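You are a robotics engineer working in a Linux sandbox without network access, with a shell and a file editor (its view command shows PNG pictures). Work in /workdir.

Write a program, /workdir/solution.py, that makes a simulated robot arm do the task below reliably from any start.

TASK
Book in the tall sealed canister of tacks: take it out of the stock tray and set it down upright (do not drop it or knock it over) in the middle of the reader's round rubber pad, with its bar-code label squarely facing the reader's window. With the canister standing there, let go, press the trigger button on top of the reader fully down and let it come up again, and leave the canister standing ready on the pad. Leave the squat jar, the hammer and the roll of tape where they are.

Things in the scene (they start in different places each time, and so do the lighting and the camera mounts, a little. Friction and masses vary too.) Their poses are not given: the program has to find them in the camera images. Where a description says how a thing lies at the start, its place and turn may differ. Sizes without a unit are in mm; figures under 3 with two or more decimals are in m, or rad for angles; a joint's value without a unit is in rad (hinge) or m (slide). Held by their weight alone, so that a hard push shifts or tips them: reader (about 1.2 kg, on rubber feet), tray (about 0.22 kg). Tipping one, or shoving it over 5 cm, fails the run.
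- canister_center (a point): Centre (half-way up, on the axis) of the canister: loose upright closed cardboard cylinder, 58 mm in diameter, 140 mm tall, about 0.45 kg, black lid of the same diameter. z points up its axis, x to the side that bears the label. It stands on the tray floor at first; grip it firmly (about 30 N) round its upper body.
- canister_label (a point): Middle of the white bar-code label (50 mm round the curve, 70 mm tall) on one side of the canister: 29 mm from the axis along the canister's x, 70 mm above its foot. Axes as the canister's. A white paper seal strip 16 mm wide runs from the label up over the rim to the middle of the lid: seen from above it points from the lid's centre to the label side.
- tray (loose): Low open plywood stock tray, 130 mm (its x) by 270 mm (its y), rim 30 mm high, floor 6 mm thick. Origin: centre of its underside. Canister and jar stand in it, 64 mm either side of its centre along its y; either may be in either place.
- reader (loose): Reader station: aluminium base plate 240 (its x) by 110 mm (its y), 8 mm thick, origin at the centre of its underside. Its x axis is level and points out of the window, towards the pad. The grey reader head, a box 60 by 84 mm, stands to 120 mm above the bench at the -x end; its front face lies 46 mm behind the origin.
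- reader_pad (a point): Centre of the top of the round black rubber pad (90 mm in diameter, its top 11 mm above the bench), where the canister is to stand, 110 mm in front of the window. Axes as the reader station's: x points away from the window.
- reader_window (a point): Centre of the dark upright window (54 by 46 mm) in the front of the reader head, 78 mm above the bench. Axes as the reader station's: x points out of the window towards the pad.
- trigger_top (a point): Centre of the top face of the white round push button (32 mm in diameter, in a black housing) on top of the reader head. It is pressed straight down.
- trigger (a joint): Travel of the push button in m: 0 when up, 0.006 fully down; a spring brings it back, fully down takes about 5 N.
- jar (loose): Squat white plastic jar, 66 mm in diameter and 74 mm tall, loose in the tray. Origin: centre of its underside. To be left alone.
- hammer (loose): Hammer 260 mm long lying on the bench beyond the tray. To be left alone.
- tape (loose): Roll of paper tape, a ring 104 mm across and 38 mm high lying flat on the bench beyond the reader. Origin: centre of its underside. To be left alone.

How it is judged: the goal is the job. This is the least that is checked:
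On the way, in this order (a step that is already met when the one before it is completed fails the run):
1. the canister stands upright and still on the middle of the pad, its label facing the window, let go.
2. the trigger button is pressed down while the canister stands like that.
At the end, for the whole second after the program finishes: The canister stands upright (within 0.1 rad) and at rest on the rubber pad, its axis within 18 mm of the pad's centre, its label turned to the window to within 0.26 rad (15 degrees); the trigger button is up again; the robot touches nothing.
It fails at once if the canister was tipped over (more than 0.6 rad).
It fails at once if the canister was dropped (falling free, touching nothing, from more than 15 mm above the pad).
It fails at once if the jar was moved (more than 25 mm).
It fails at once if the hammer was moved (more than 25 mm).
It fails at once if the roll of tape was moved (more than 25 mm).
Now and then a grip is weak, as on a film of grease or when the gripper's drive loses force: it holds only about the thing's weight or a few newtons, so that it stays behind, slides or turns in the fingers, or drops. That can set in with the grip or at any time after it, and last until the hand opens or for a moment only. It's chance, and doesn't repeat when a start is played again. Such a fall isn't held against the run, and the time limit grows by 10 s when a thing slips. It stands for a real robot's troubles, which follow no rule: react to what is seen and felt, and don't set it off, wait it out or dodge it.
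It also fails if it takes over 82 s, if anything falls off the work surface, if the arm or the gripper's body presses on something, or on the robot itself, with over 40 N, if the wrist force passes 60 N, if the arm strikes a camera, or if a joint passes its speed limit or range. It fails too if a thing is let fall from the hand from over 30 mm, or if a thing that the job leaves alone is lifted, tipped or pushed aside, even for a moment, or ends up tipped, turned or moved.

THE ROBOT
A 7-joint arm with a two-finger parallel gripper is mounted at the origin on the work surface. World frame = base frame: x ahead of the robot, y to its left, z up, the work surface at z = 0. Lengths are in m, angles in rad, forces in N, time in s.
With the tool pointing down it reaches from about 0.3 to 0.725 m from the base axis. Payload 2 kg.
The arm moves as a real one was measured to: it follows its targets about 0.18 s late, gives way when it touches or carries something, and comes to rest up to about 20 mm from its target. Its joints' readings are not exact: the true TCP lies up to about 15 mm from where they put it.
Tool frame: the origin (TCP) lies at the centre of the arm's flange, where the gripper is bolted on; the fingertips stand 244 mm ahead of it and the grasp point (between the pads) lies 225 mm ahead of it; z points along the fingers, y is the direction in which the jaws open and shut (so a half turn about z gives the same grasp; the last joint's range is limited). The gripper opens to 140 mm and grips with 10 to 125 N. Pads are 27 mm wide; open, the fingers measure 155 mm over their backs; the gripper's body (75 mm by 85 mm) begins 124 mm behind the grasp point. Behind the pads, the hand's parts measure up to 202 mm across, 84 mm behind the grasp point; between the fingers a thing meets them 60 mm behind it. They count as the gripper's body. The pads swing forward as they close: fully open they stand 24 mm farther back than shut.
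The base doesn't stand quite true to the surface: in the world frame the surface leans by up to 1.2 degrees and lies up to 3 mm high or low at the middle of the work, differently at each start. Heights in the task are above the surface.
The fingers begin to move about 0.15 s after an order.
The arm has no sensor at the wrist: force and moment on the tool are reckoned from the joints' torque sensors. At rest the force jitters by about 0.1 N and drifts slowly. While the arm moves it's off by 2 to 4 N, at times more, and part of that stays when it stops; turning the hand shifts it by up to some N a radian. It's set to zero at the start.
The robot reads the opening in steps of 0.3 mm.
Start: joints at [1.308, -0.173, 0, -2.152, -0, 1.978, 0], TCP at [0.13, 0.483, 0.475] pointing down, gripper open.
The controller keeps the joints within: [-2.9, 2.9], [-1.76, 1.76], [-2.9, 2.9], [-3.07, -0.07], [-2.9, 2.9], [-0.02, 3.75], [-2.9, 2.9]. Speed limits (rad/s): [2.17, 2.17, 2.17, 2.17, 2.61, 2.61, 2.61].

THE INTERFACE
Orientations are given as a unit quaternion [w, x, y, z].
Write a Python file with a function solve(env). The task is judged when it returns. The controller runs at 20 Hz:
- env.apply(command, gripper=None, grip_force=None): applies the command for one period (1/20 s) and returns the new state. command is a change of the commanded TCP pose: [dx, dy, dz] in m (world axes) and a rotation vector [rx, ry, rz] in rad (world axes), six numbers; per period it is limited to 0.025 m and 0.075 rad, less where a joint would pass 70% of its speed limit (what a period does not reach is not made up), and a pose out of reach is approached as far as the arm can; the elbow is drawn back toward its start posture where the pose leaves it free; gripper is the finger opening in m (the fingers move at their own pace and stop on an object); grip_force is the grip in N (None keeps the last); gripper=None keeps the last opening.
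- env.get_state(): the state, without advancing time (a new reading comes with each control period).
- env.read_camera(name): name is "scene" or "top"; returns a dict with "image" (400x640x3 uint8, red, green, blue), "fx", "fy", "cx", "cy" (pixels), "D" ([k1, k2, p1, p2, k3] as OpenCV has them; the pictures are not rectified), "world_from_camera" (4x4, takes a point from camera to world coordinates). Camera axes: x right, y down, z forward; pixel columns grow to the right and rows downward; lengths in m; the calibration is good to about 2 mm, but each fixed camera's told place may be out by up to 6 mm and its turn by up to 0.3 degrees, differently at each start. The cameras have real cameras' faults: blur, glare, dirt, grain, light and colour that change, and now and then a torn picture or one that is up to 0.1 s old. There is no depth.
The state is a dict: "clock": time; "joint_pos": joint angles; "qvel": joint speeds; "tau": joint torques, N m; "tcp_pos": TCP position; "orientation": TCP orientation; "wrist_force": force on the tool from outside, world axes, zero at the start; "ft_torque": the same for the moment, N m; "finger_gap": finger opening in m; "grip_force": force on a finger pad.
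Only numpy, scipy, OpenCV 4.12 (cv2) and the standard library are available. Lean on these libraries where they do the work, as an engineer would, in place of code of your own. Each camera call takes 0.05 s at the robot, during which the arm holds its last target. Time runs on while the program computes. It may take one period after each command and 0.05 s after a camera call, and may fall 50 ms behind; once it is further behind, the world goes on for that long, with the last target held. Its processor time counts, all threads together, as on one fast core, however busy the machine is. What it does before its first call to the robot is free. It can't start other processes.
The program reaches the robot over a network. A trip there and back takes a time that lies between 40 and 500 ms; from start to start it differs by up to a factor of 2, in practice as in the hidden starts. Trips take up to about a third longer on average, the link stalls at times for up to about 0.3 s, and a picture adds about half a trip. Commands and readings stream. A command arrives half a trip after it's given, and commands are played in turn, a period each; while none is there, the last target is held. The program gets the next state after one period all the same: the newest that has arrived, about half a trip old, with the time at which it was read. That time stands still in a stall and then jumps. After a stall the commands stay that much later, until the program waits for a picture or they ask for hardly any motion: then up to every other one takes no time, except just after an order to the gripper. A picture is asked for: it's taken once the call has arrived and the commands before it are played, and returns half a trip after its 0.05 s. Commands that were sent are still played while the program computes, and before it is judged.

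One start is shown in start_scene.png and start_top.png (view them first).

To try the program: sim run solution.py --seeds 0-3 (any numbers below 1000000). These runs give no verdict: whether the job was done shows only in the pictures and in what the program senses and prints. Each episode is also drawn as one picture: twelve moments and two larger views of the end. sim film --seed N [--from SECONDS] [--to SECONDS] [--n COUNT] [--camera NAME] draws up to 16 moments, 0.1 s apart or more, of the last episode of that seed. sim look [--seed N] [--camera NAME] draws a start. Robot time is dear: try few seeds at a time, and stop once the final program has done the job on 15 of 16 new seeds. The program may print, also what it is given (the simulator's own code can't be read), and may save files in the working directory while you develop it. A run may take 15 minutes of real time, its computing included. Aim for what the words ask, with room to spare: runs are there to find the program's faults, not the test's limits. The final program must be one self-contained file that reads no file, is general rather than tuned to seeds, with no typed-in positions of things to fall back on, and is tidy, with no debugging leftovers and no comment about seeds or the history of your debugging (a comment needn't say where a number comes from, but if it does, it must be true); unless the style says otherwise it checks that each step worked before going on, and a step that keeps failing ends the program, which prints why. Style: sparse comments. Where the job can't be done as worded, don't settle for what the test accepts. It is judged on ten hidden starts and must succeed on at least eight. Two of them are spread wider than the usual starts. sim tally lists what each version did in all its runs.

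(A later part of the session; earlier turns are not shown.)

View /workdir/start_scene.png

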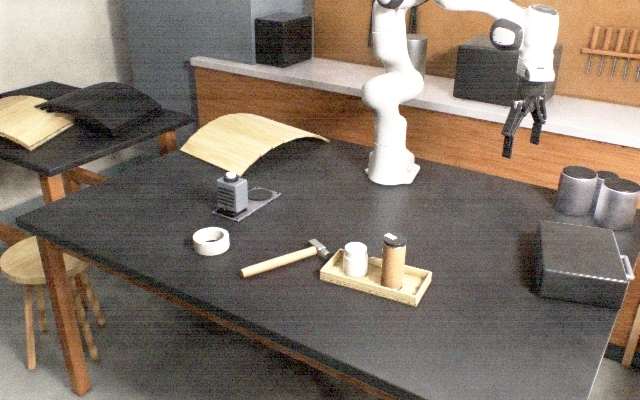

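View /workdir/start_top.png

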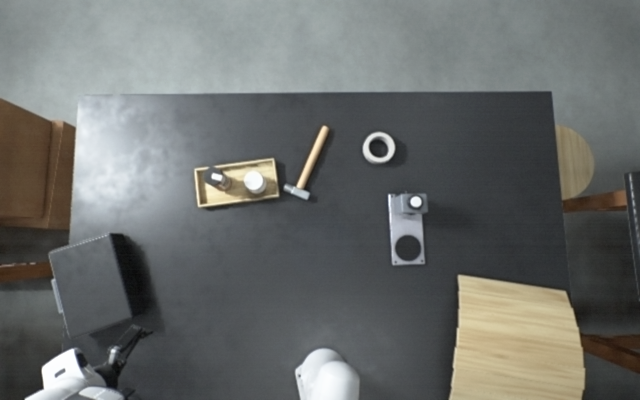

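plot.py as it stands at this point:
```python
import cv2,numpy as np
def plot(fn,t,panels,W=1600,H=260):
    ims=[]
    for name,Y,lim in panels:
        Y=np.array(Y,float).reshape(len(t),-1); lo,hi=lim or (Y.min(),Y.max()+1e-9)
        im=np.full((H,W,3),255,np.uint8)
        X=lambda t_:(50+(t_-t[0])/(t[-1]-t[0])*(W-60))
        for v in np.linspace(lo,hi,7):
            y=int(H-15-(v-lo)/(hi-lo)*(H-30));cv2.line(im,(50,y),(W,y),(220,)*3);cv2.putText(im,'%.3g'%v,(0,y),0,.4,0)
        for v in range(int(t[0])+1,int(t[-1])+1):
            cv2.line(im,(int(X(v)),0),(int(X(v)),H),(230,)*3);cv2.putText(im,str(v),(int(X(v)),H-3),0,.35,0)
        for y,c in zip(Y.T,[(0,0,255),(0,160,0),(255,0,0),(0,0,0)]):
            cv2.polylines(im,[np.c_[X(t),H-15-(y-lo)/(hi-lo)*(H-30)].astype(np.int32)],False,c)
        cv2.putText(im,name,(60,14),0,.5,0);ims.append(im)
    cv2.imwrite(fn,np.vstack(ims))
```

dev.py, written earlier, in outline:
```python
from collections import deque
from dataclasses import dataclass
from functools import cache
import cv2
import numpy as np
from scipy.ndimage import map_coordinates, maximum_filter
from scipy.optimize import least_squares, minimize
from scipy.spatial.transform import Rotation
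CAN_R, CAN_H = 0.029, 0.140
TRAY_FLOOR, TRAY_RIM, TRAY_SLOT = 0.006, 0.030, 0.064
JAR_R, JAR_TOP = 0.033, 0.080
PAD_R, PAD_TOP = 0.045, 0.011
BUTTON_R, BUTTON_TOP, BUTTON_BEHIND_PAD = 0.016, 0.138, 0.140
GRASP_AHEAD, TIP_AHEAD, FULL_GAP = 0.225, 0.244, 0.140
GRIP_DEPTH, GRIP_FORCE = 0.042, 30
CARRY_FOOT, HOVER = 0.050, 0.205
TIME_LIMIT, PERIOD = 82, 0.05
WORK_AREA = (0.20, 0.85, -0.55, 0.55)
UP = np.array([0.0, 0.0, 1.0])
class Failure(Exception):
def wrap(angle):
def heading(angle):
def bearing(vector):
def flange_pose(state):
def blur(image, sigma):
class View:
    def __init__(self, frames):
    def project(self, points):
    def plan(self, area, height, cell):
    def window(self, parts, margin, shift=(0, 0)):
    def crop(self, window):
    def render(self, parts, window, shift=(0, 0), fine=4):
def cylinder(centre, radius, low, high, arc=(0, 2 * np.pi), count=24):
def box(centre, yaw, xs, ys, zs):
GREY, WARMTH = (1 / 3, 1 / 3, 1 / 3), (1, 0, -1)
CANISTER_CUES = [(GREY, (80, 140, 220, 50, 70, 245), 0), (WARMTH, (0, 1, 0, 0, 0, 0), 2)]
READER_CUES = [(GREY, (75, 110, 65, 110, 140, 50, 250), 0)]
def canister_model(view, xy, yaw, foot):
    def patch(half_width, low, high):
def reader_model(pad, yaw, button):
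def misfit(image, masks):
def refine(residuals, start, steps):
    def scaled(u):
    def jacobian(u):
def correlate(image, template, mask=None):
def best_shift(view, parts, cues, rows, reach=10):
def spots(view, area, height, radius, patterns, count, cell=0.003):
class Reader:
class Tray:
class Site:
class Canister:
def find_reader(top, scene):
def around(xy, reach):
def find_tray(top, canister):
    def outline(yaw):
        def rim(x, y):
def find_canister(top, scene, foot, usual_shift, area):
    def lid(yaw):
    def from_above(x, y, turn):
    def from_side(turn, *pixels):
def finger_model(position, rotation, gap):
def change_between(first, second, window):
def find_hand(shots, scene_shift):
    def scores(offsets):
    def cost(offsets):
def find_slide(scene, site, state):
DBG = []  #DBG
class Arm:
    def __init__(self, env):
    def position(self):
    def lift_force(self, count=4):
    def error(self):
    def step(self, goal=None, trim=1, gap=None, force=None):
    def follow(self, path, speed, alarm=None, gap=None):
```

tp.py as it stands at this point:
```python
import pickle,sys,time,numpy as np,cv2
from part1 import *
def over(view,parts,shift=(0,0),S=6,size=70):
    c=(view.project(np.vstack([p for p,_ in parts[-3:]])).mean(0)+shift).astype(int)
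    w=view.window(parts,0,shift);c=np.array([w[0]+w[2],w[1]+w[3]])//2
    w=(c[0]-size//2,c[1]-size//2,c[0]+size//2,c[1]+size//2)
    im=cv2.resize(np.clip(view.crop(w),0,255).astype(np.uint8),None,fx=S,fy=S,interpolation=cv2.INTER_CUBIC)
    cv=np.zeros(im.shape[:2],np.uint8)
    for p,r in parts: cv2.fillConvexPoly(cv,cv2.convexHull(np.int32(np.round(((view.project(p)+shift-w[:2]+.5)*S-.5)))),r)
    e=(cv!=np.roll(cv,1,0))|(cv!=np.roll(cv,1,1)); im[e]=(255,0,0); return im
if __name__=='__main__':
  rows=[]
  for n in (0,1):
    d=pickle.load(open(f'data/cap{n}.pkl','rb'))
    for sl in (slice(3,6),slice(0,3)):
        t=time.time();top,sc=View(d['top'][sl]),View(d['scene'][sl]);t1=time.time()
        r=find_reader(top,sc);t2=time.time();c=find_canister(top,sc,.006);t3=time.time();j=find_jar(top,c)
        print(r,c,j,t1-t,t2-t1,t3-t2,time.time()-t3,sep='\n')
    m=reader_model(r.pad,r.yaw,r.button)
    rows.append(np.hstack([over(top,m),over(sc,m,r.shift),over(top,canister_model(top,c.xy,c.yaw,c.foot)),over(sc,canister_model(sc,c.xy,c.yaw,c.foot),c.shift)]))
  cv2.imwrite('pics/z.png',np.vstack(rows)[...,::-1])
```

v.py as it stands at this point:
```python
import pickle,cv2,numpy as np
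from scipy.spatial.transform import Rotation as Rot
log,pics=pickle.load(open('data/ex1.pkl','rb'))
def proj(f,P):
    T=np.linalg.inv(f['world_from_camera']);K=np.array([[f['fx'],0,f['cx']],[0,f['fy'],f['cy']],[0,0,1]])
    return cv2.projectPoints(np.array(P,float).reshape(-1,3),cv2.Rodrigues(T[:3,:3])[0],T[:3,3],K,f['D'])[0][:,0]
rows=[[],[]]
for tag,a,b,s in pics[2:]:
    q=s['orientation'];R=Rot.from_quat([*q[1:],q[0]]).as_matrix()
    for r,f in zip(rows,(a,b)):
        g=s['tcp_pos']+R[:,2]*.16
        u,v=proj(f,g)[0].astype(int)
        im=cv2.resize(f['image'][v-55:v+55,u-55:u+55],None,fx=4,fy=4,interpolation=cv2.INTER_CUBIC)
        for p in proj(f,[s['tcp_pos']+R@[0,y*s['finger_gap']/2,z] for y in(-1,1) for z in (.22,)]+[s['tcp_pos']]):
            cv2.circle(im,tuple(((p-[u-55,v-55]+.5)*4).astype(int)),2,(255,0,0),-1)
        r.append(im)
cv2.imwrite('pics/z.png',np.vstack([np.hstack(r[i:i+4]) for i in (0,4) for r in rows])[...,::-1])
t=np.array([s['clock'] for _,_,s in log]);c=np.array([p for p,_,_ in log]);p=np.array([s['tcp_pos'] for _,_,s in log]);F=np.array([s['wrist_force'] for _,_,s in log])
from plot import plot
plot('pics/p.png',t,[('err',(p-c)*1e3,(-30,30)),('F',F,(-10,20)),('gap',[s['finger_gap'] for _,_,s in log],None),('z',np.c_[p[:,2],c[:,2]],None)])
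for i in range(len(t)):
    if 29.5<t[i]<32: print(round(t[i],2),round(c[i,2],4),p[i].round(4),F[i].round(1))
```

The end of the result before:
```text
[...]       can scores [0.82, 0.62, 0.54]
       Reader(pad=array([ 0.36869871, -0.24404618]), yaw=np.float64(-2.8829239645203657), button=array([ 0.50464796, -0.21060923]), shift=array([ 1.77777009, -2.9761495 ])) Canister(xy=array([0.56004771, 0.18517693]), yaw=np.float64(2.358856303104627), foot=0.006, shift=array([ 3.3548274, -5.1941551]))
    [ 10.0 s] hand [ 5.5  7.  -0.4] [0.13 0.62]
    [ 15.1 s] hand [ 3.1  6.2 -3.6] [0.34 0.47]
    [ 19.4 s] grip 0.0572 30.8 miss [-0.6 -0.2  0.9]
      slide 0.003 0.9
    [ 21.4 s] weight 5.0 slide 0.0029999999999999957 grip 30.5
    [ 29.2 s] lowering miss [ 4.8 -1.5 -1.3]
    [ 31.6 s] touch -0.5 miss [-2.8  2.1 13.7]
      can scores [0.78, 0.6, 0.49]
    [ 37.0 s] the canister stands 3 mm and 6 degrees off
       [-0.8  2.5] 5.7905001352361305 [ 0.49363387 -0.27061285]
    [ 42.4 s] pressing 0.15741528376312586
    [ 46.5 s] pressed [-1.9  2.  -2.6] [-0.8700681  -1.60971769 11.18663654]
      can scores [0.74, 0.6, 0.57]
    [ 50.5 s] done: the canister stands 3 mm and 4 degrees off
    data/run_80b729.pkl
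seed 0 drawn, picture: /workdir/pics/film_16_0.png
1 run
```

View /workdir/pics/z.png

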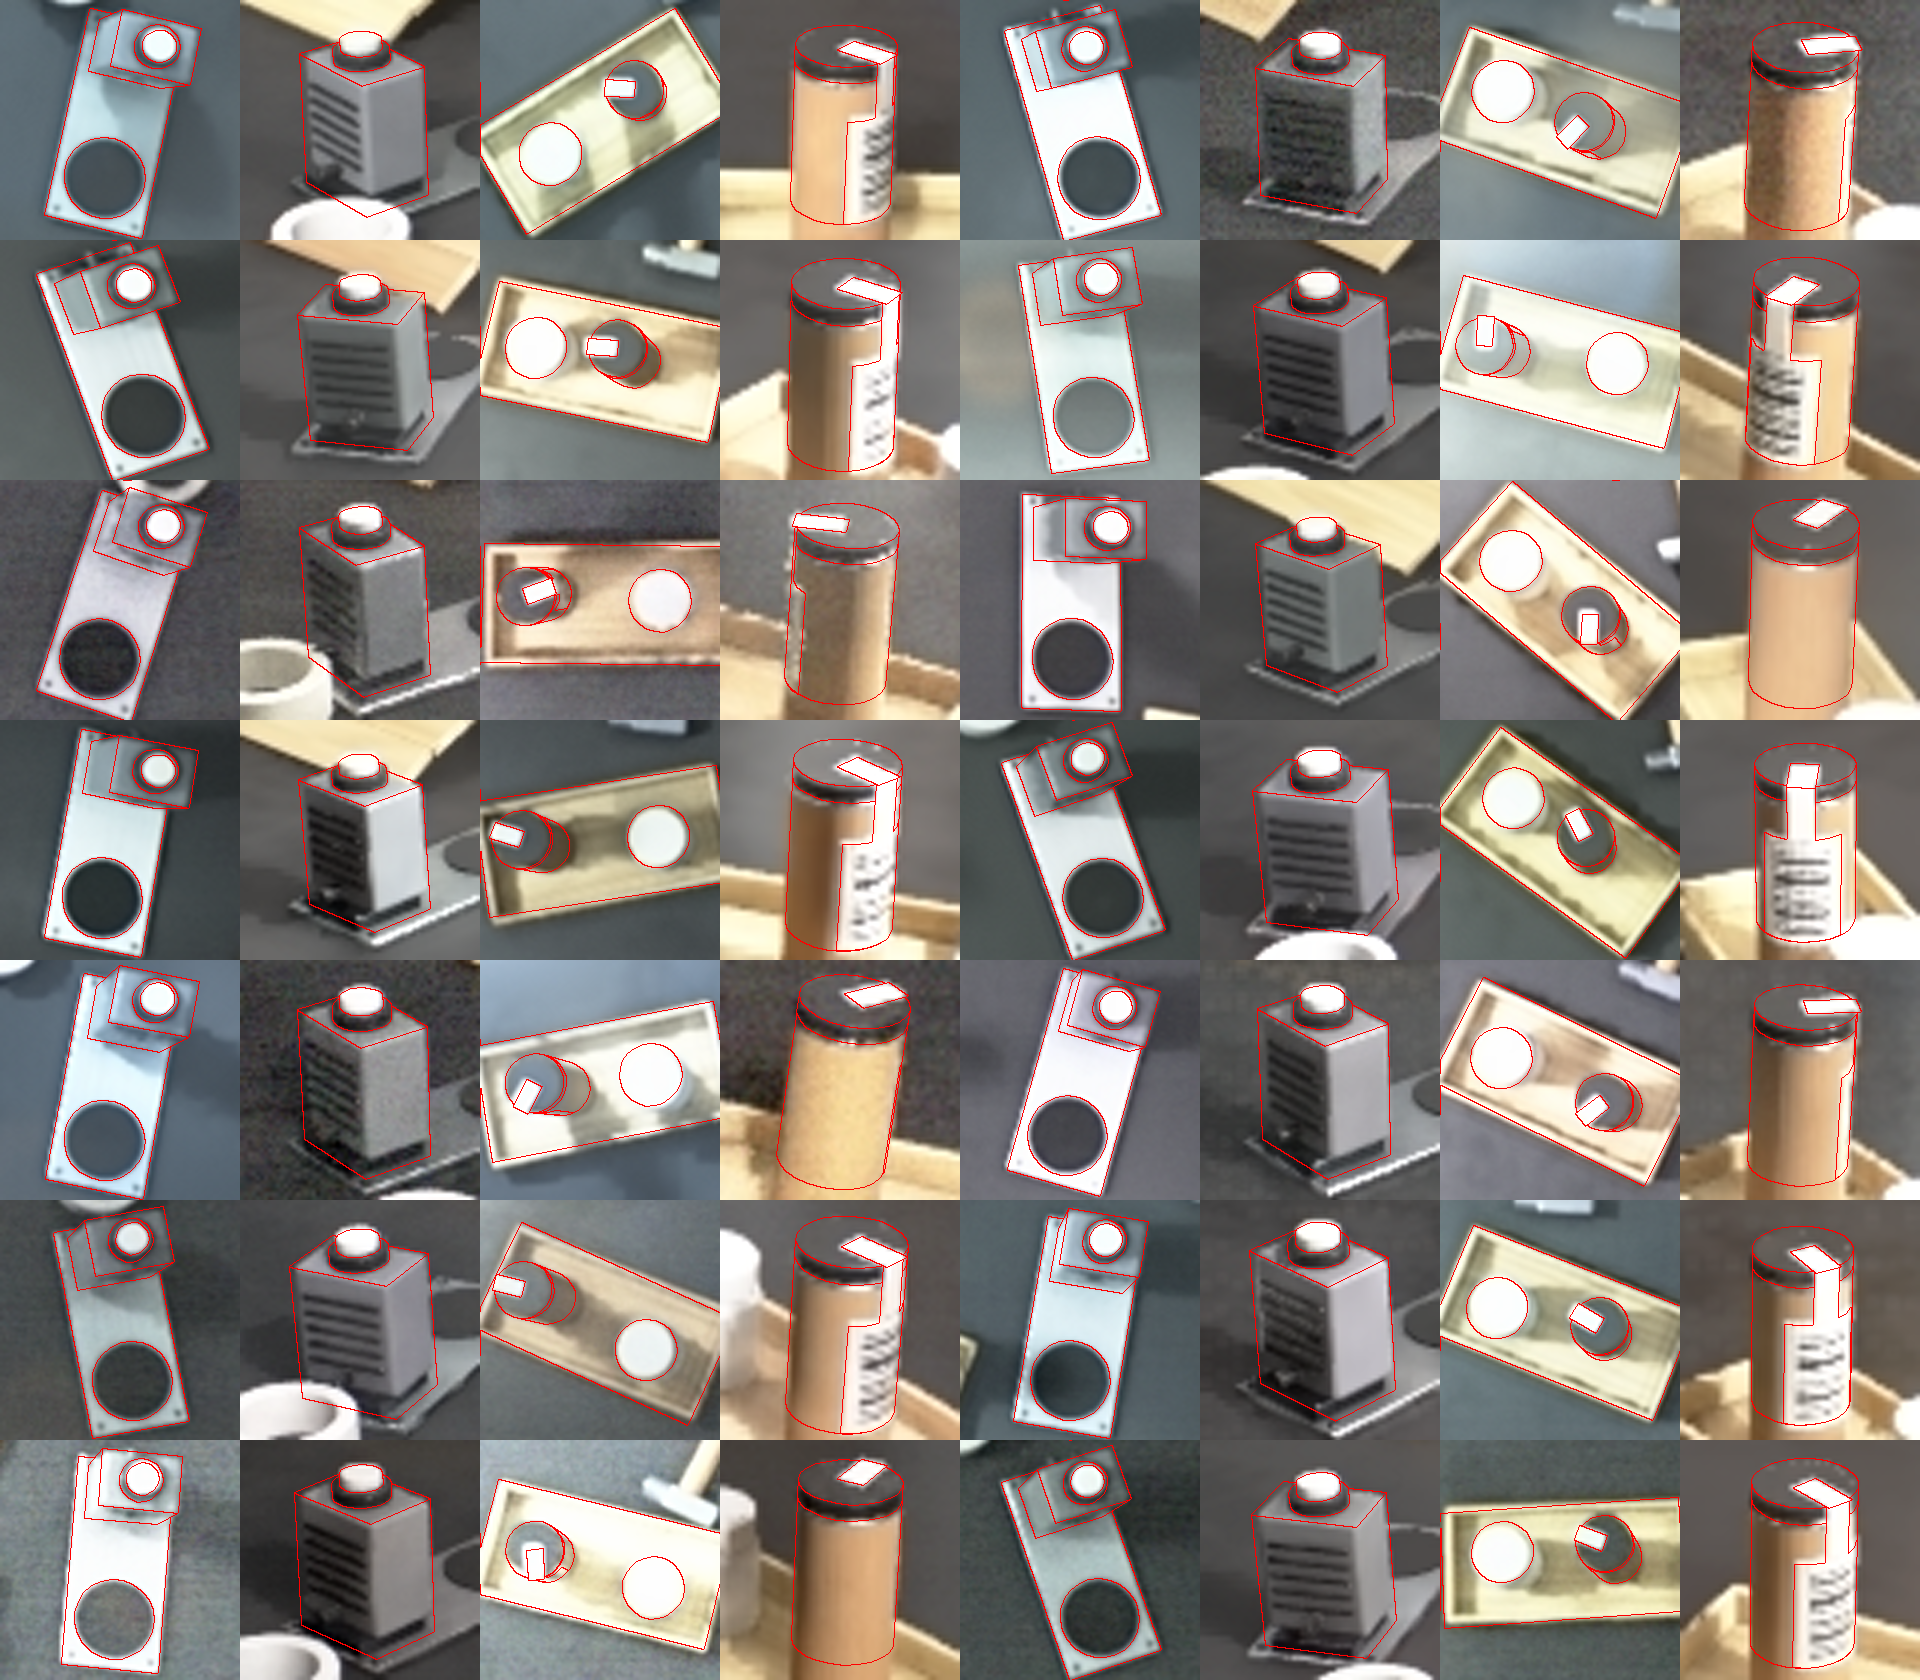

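```bash
cd /workdir; cat > an.py <<'E'
import sys,pickle,numpy as np,cv2
from plot import plot
import dev
from dev import *
from tp import over
def hand_pic(dbg):
    ims=[];S=3
    for ch,tm,org,_,c in dbg:
        m=correlate(ch-blur(ch,4),tm-blur(tm,4));o=cv2.minMaxLoc(m)[3]
        im=cv2.resize(np.uint8(ch*255),None,fx=S,fy=S,interpolation=cv2.INTER_NEAREST)[...,None].repeat(3,2)
        t=cv2.warpAffine(tm,np.float32([[S,0,o[0]*S+(S-1)/2],[0,S,o[1]*S+(S-1)/2]]),im.shape[1::-1])>.4
        im[(t!=np.roll(t,1,0))|(t!=np.roll(t,1,1))]=(0,0,255)
        c=np.zeros((330,400,3),np.uint8);im=im[:330,:400];c[:im.shape[0],:im.shape[1]]=im;ims.append(c)
    return np.hstack(ims)
if __name__=='__main__':
    log,pics,dbg=pickle.load(open(f'data/run_{sys.argv[1]}.pkl','rb'))
    if len(sys.argv)>2: log=[l for l in log if float(sys.argv[2])<l[2]['clock']<float(sys.argv[3])]
    t=np.array([s['clock'] for _,_,s in log]);g=np.array([l[0] for l in log]);tr=np.array([l[1] for l in log]);p=np.array([grasp_point(l[2]) for l in log]);F=np.array([l[2]['wrist_force'] for l in log])
    plot('pics/p.png',t,[('err',(p-g[:,:3])*1e3,(-15,15)),('trim',tr[:,:3]*1e3,(-24,24)),('tilt',[flange_pose(l[2])[1].apply(UP)[:2] for l in log],(-.03,.03)),('F',F,(-9,15)),('gap,grip',[[l[2]['finger_gap']*1e3,l[2]['grip_force']] for l in log],None),('z',np.c_[p[:,2],g[:,2]],None)],H=220)
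    cv2.imwrite('pics/p.png',np.vstack([cv2.imread('pics/p.png'),hand_pic(dbg[:4])]))
E
python3 an.py 80b729; python3 - <<'E'
import pickle;from dev import *
log,_,_=pickle.load(open('data/run_80b729.pkl','rb'))
for g,_,s in log[::2]:
    if 42.3<s['clock']<48: print(round(s['clock'],2),round(g[2]*1e3,1),(grasp_point(s)*1e3).round(1),s['wrist_force'].round(1))
E
```

View /workdir/pics/film_16_0.png

View /workdir/pics/p.png

```text
42.33 169.4 [ 501.  -218.6  166.5] [ 2.4 -3.9 -0.5]
42.42 168.9 [ 500.8 -218.1  166.8] [ 3.  -3.  -0.6]
42.52 167.9 [ 500.5 -217.6  167.2] [ 2.8 -3.   0. ]
42.62 166.9 [ 500.1 -217.2  167.6] [ 3.  -3.  -0.1]
42.73 165.9 [ 499.8 -216.9  168.1] [ 3.5 -2.5 -0.8]
42.83 164.9 [ 499.5 -216.7  168.2] [ 3.7 -2.   0.3]
42.93 163.9 [ 499.2 -216.6  167.6] [ 3.  -2.8 -0.1]
43.02 162.9 [ 499.  -216.5  166.7] [ 2.8 -2.3 -0.6]
43.12 161.9 [ 498.6 -216.3  165.6] [ 3.  -2.8  0.1]
43.23 160.9 [ 498.4 -216.2  164.7] [ 2.7 -2.2 -0. ]
43.32 159.9 [ 498.2 -216.1  164. ] [ 3.  -1.8 -0.2]
43.42 158.9 [ 497.9 -216.1  163.2] [ 2.1 -1.6 -0.5]
43.52 157.9 [ 497.7 -216.   162.6] [ 2.1 -1.8 -0.3]
43.63 156.9 [ 497.5 -215.9  161.9] [ 2.  -2.4 -0.1]
43.73 155.9 [ 497.4 -215.9  161.3] [ 1.5 -1.8 -0. ]
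43.83 154.9 [ 497.4 -215.9  161.2] [ 1.3 -1.6  1.5]
43.88 153.9 [ 497.4 -215.9  161.2] [ 1.4 -1.7  1.3]
44.02 152.9 [ 497.4 -215.9  161. ] [ 1.6 -2.4  1.7]
44.12 151.9 [ 497.4 -215.9  160.8] [ 2.1 -2.7  0.9]
44.23 150.9 [ 497.4 -215.9  160.6] [ 1.6 -2.4  1. ]
44.3 149.9 [ 497.4 -215.9  160.4] [ 1.6 -2.1  0.9]
44.42 148.9 [ 497.4 -215.8  160. ] [ 1.3 -2.1  1.3]
44.53 147.9 [ 497.3 -215.8  159.5] [ 1.9 -1.8  1.5]
44.63 146.9 [ 497.3 -215.8  159. ] [ 1.6 -2.8  2.2]
44.73 145.9 [ 497.3 -215.8  158.6] [ 1.5 -1.9  2.4]
44.83 144.9 [ 497.3 -215.8  158.2] [ 1.7 -2.4  2.6]
44.92 143.9 [ 497.3 -215.7  157.8] [ 2.1 -2.4  2.5]
45.03 142.9 [ 497.3 -215.7  157.3] [ 2.5 -2.5  2.8]
45.12 141.9 [ 497.3 -215.7  156.9] [ 2.4 -3.6  2.4]
45.23 140.9 [ 497.3 -215.7  156.5] [ 2.7 -3.4  3.1]
45.32 139.9 [ 497.3 -215.7  156.1] [ 2.  -2.   3.4]
45.42 138.9 [ 497.2 -215.6  155.7] [ 1.6 -2.9  3.7]
45.53 137.9 [ 497.2 -215.6  155.2] [ 1.9 -2.6  3.7]
45.56 136.9 [ 497.2 -215.6  155.1] [ 1.4 -2.7  5.4]
45.71 135.9 [ 497.3 -215.6  155.1] [ 0.8 -2.3  6.4]
45.83 134.9 [ 497.2 -215.6  155. ] [ 0.7 -2.2  7. ]
45.92 133.9 [ 497.2 -215.6  155. ] [ 0.6 -1.8  7.6]
46.02 132.9 [ 497.2 -215.6  155. ] [ 0.2 -1.7  8.2]
46.13 132.9 [ 497.2 -215.6  154.9] [ 0.1 -1.7  9.3]
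46.22 132.9 [ 497.3 -215.6  154.9] [-0.1 -1.8  9.8]
46.33 132.9 [ 497.3 -215.6  154.9] [-0.4 -1.7 10.7]
46.43 132.9 [ 497.3 -215.6  154.8] [-0.9 -1.6 11.2]
46.52 132.9 [ 497.3 -215.6  154.8] [-0.9 -1.6 11.2]
46.63 133.3 [ 497.3 -215.6  154.8] [-0.8 -1.7 11.3]
46.73 135.7 [ 497.3 -215.7  154.8] [-0.9 -1.6 11.2]
46.83 141.4 [ 497.3 -215.7  154.8] [-0.7 -1.7 11.3]
46.93 149.9 [ 497.3 -215.6  154.8] [-0.8 -1.6 11.3]
47.03 159.5 [ 497.3 -215.7  154.8] [-0.7 -1.6 11.3]
47.13 169.1 [ 497.3 -215.7  154.8] [-0.7 -1.5 11.3]
47.23 178.8 [ 497.3 -215.6  154.8] [-0.9 -1.6 11.3]
47.33 188.4 [ 497.3 -215.7  155. ] [-0.6 -1.8  8.8]
47.42 198.0 [ 497.4 -215.7  155.2] [ 0.1 -1.7  4.2]
47.52 206.5 [ 497.5 -215.8  156.7] [ 0.8 -2.1  2.1]
47.62 212.2 [ 497.6 -216.   161.6] [ 1.5 -2.6 -1.1]
47.73 214.6 [ 500.3 -217.   168.8] [ 1.3 -2.8 -1. ]
47.83 215.0 [ 502.2 -217.5  177. ] [ 3.1 -1.3  0.5]
47.93 215.1 [ 503.3 -217.7  186.4] [ 3.7 -2.4 -2.1]
```

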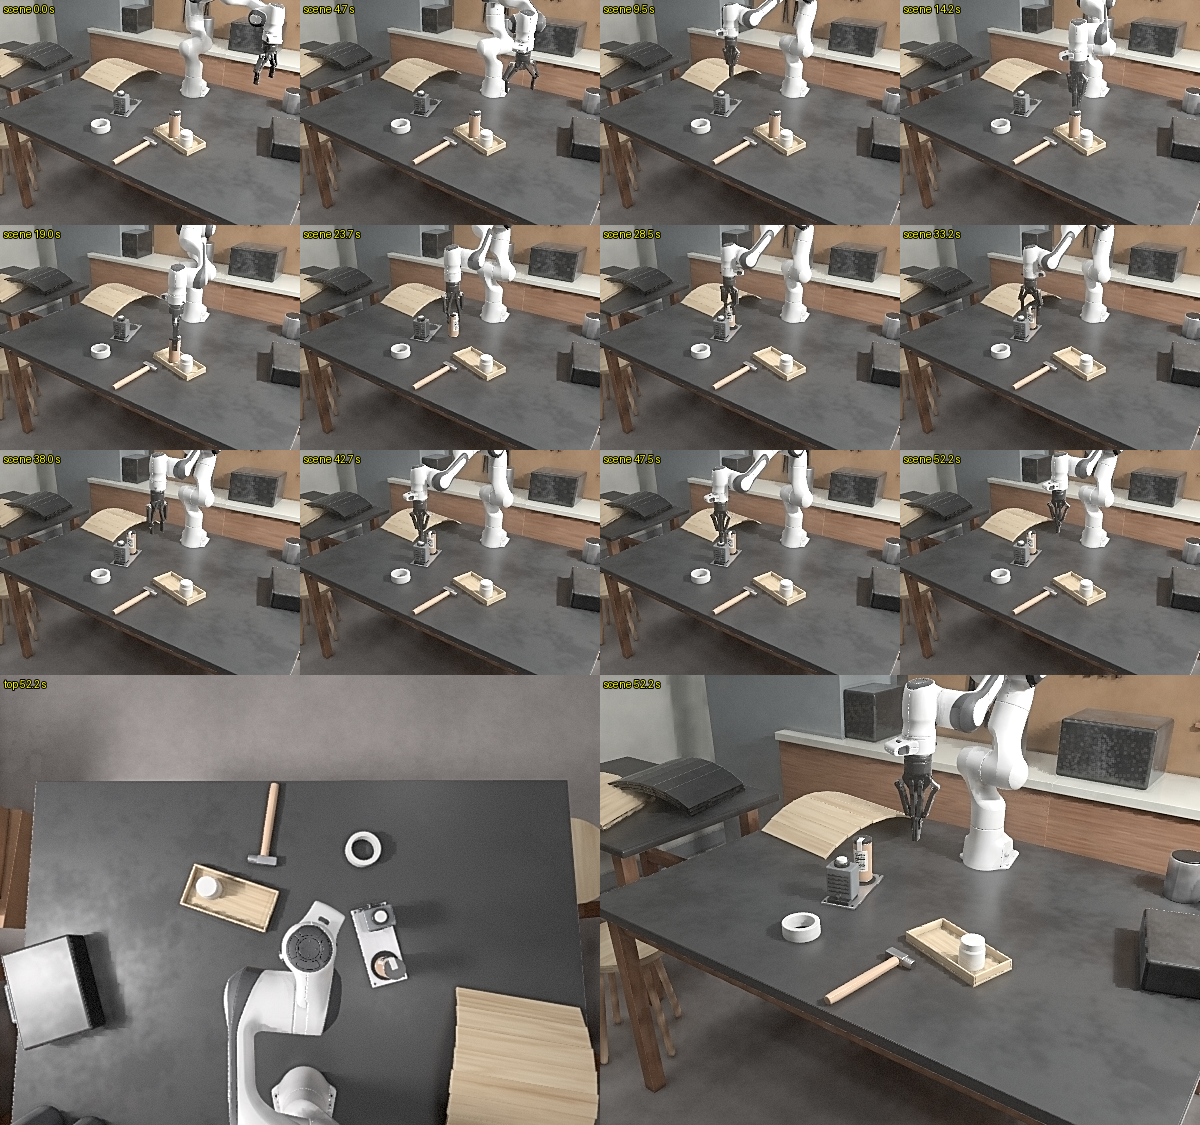

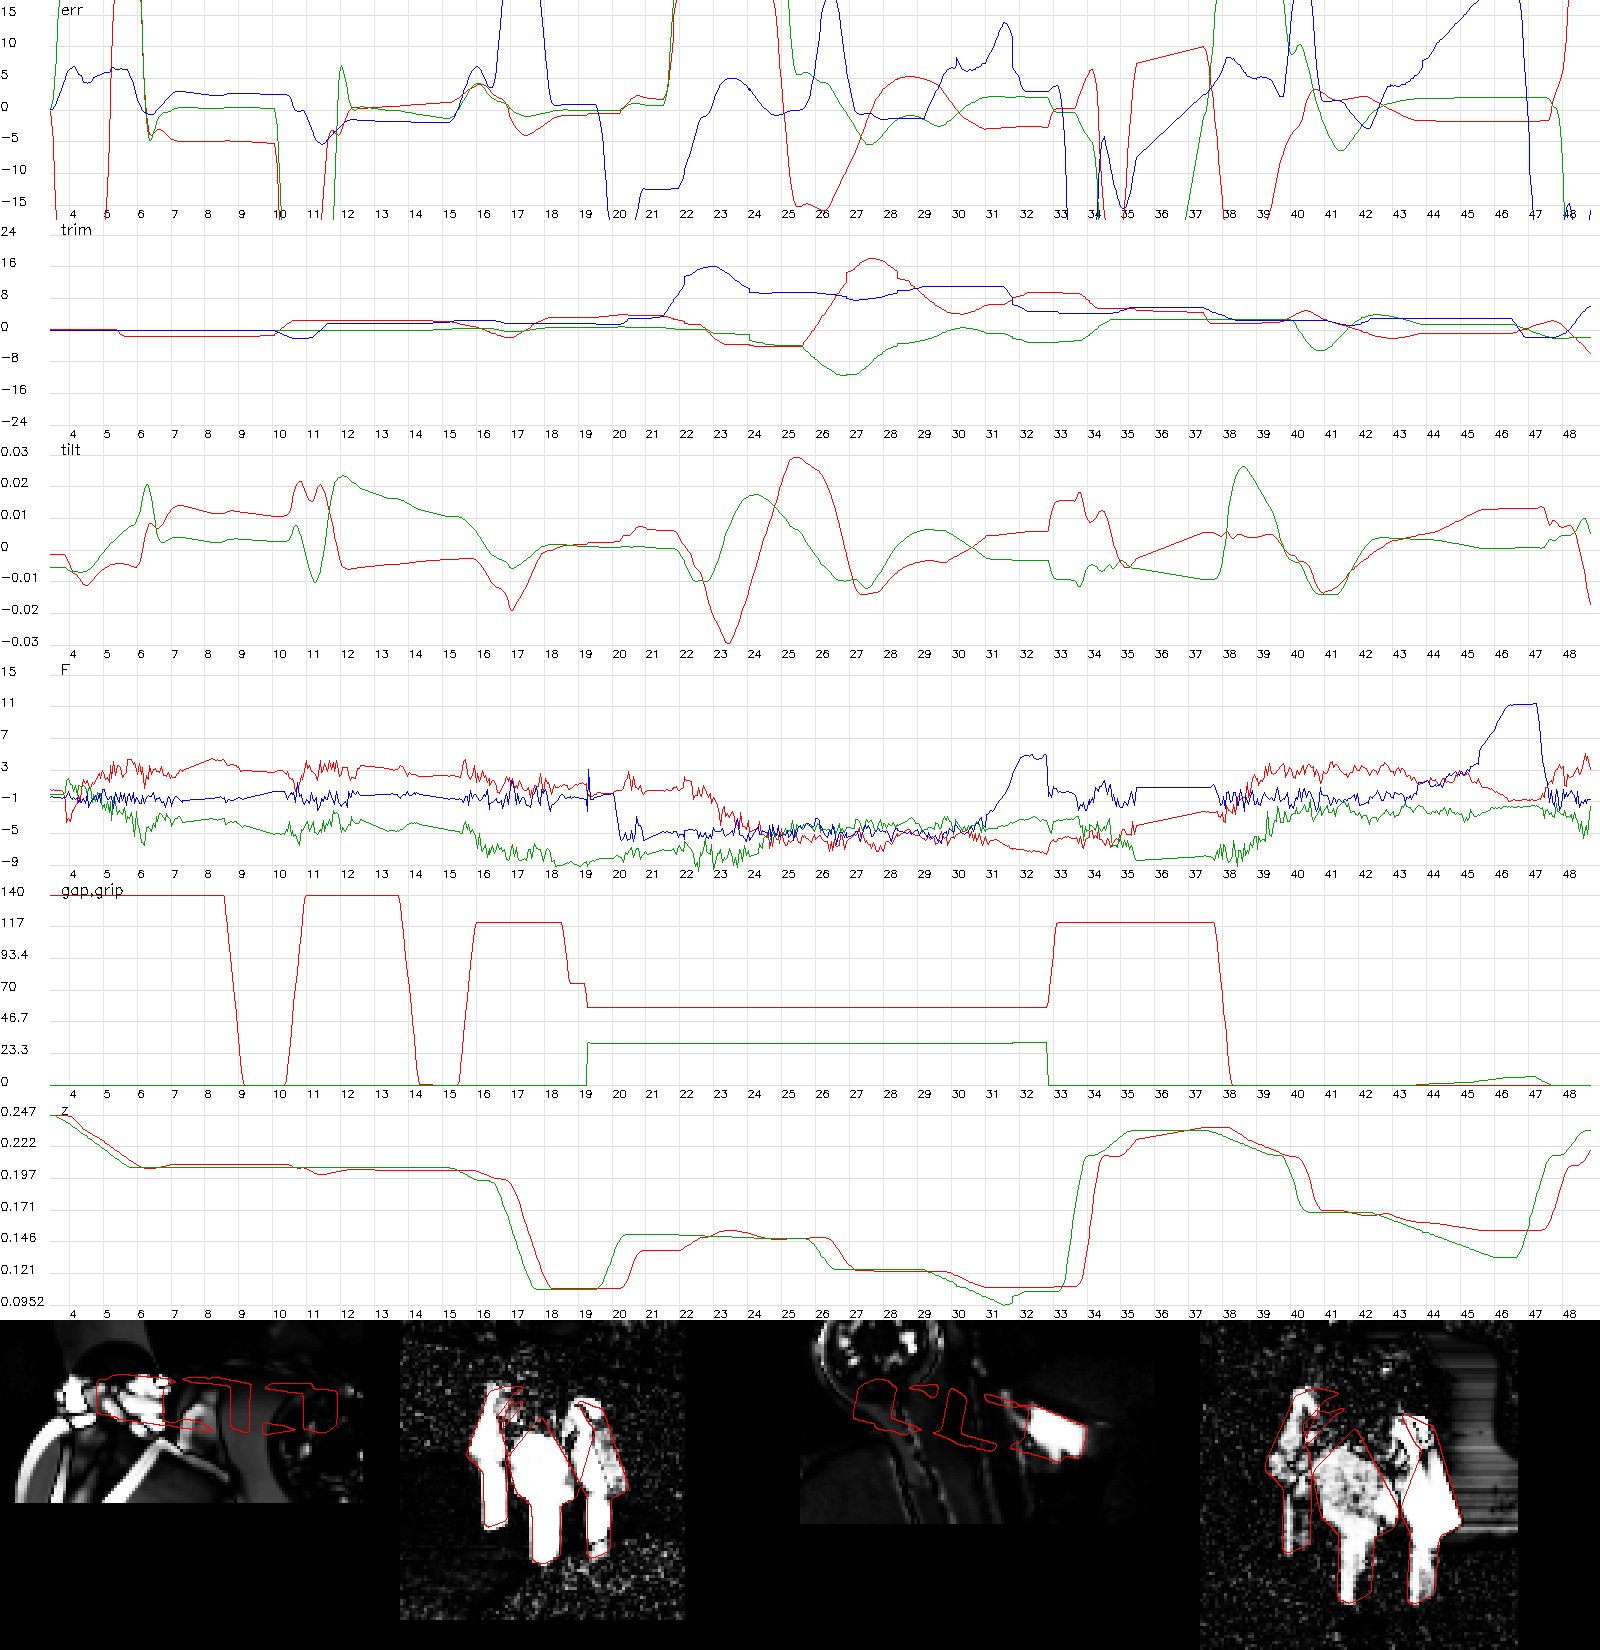

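```bash
cd /workdir; python3 - <<'E'
import pickle;from dev import *
from tp import over
_,pics,_=pickle.load(open('data/run_80b729.pkl','rb'))
ims=[]
for i in (2,4,6,8):
    c,f,s=pics[i];print(c,s['clock'],s['joint_pos'].round(4))
    ims.append(over(View(f),finger_model(*flange_pose(s),s['finger_gap']),S=3,size=150))
c=find_canister(View(pics[11][1]),View(pics[12][1]),.011,np.array([1.8,-3]),around([.369,-.244],.1))
r=[over(View(pics[11][1]),canister_model(View(pics[11][1]),c.xy,c.yaw,.011),S=9,size=50),over(View(pics[12][1]),canister_model(View(pics[12][1]),c.xy,c.yaw,.011),c.shift,S=9,size=50)]
r+=[over(View(pics[11][1]),[(cylinder(c.xy,.0001,.1,.1),1)],S=9,size=50),over(View(pics[12][1]),[(cylinder(c.xy,.0001,.1,.1),1)],S=9,size=50)]
cv2.imwrite('pics/z.png',np.vstack([np.hstack(ims),np.hstack(r)])[...,::-1])
E
```

View /workdir/pics/z.png

```text
top 7.8 [-0.1934 -0.3644 -0.3783 -2.4281 -0.1418  2.092  -0.4243]
top 9.6083 [-0.3124 -0.3502 -0.2667 -2.4287 -0.0948  2.0958 -0.4617]
top 13.0 [ 0.1479  0.131   0.1703 -1.9124 -0.0057  2.0423  0.4993]
top 14.7083 [ 0.1926  0.131   0.1242 -1.9117 -0.0057  2.0423  0.4993]
  can scores [0.79, 0.53, 0.49]
```

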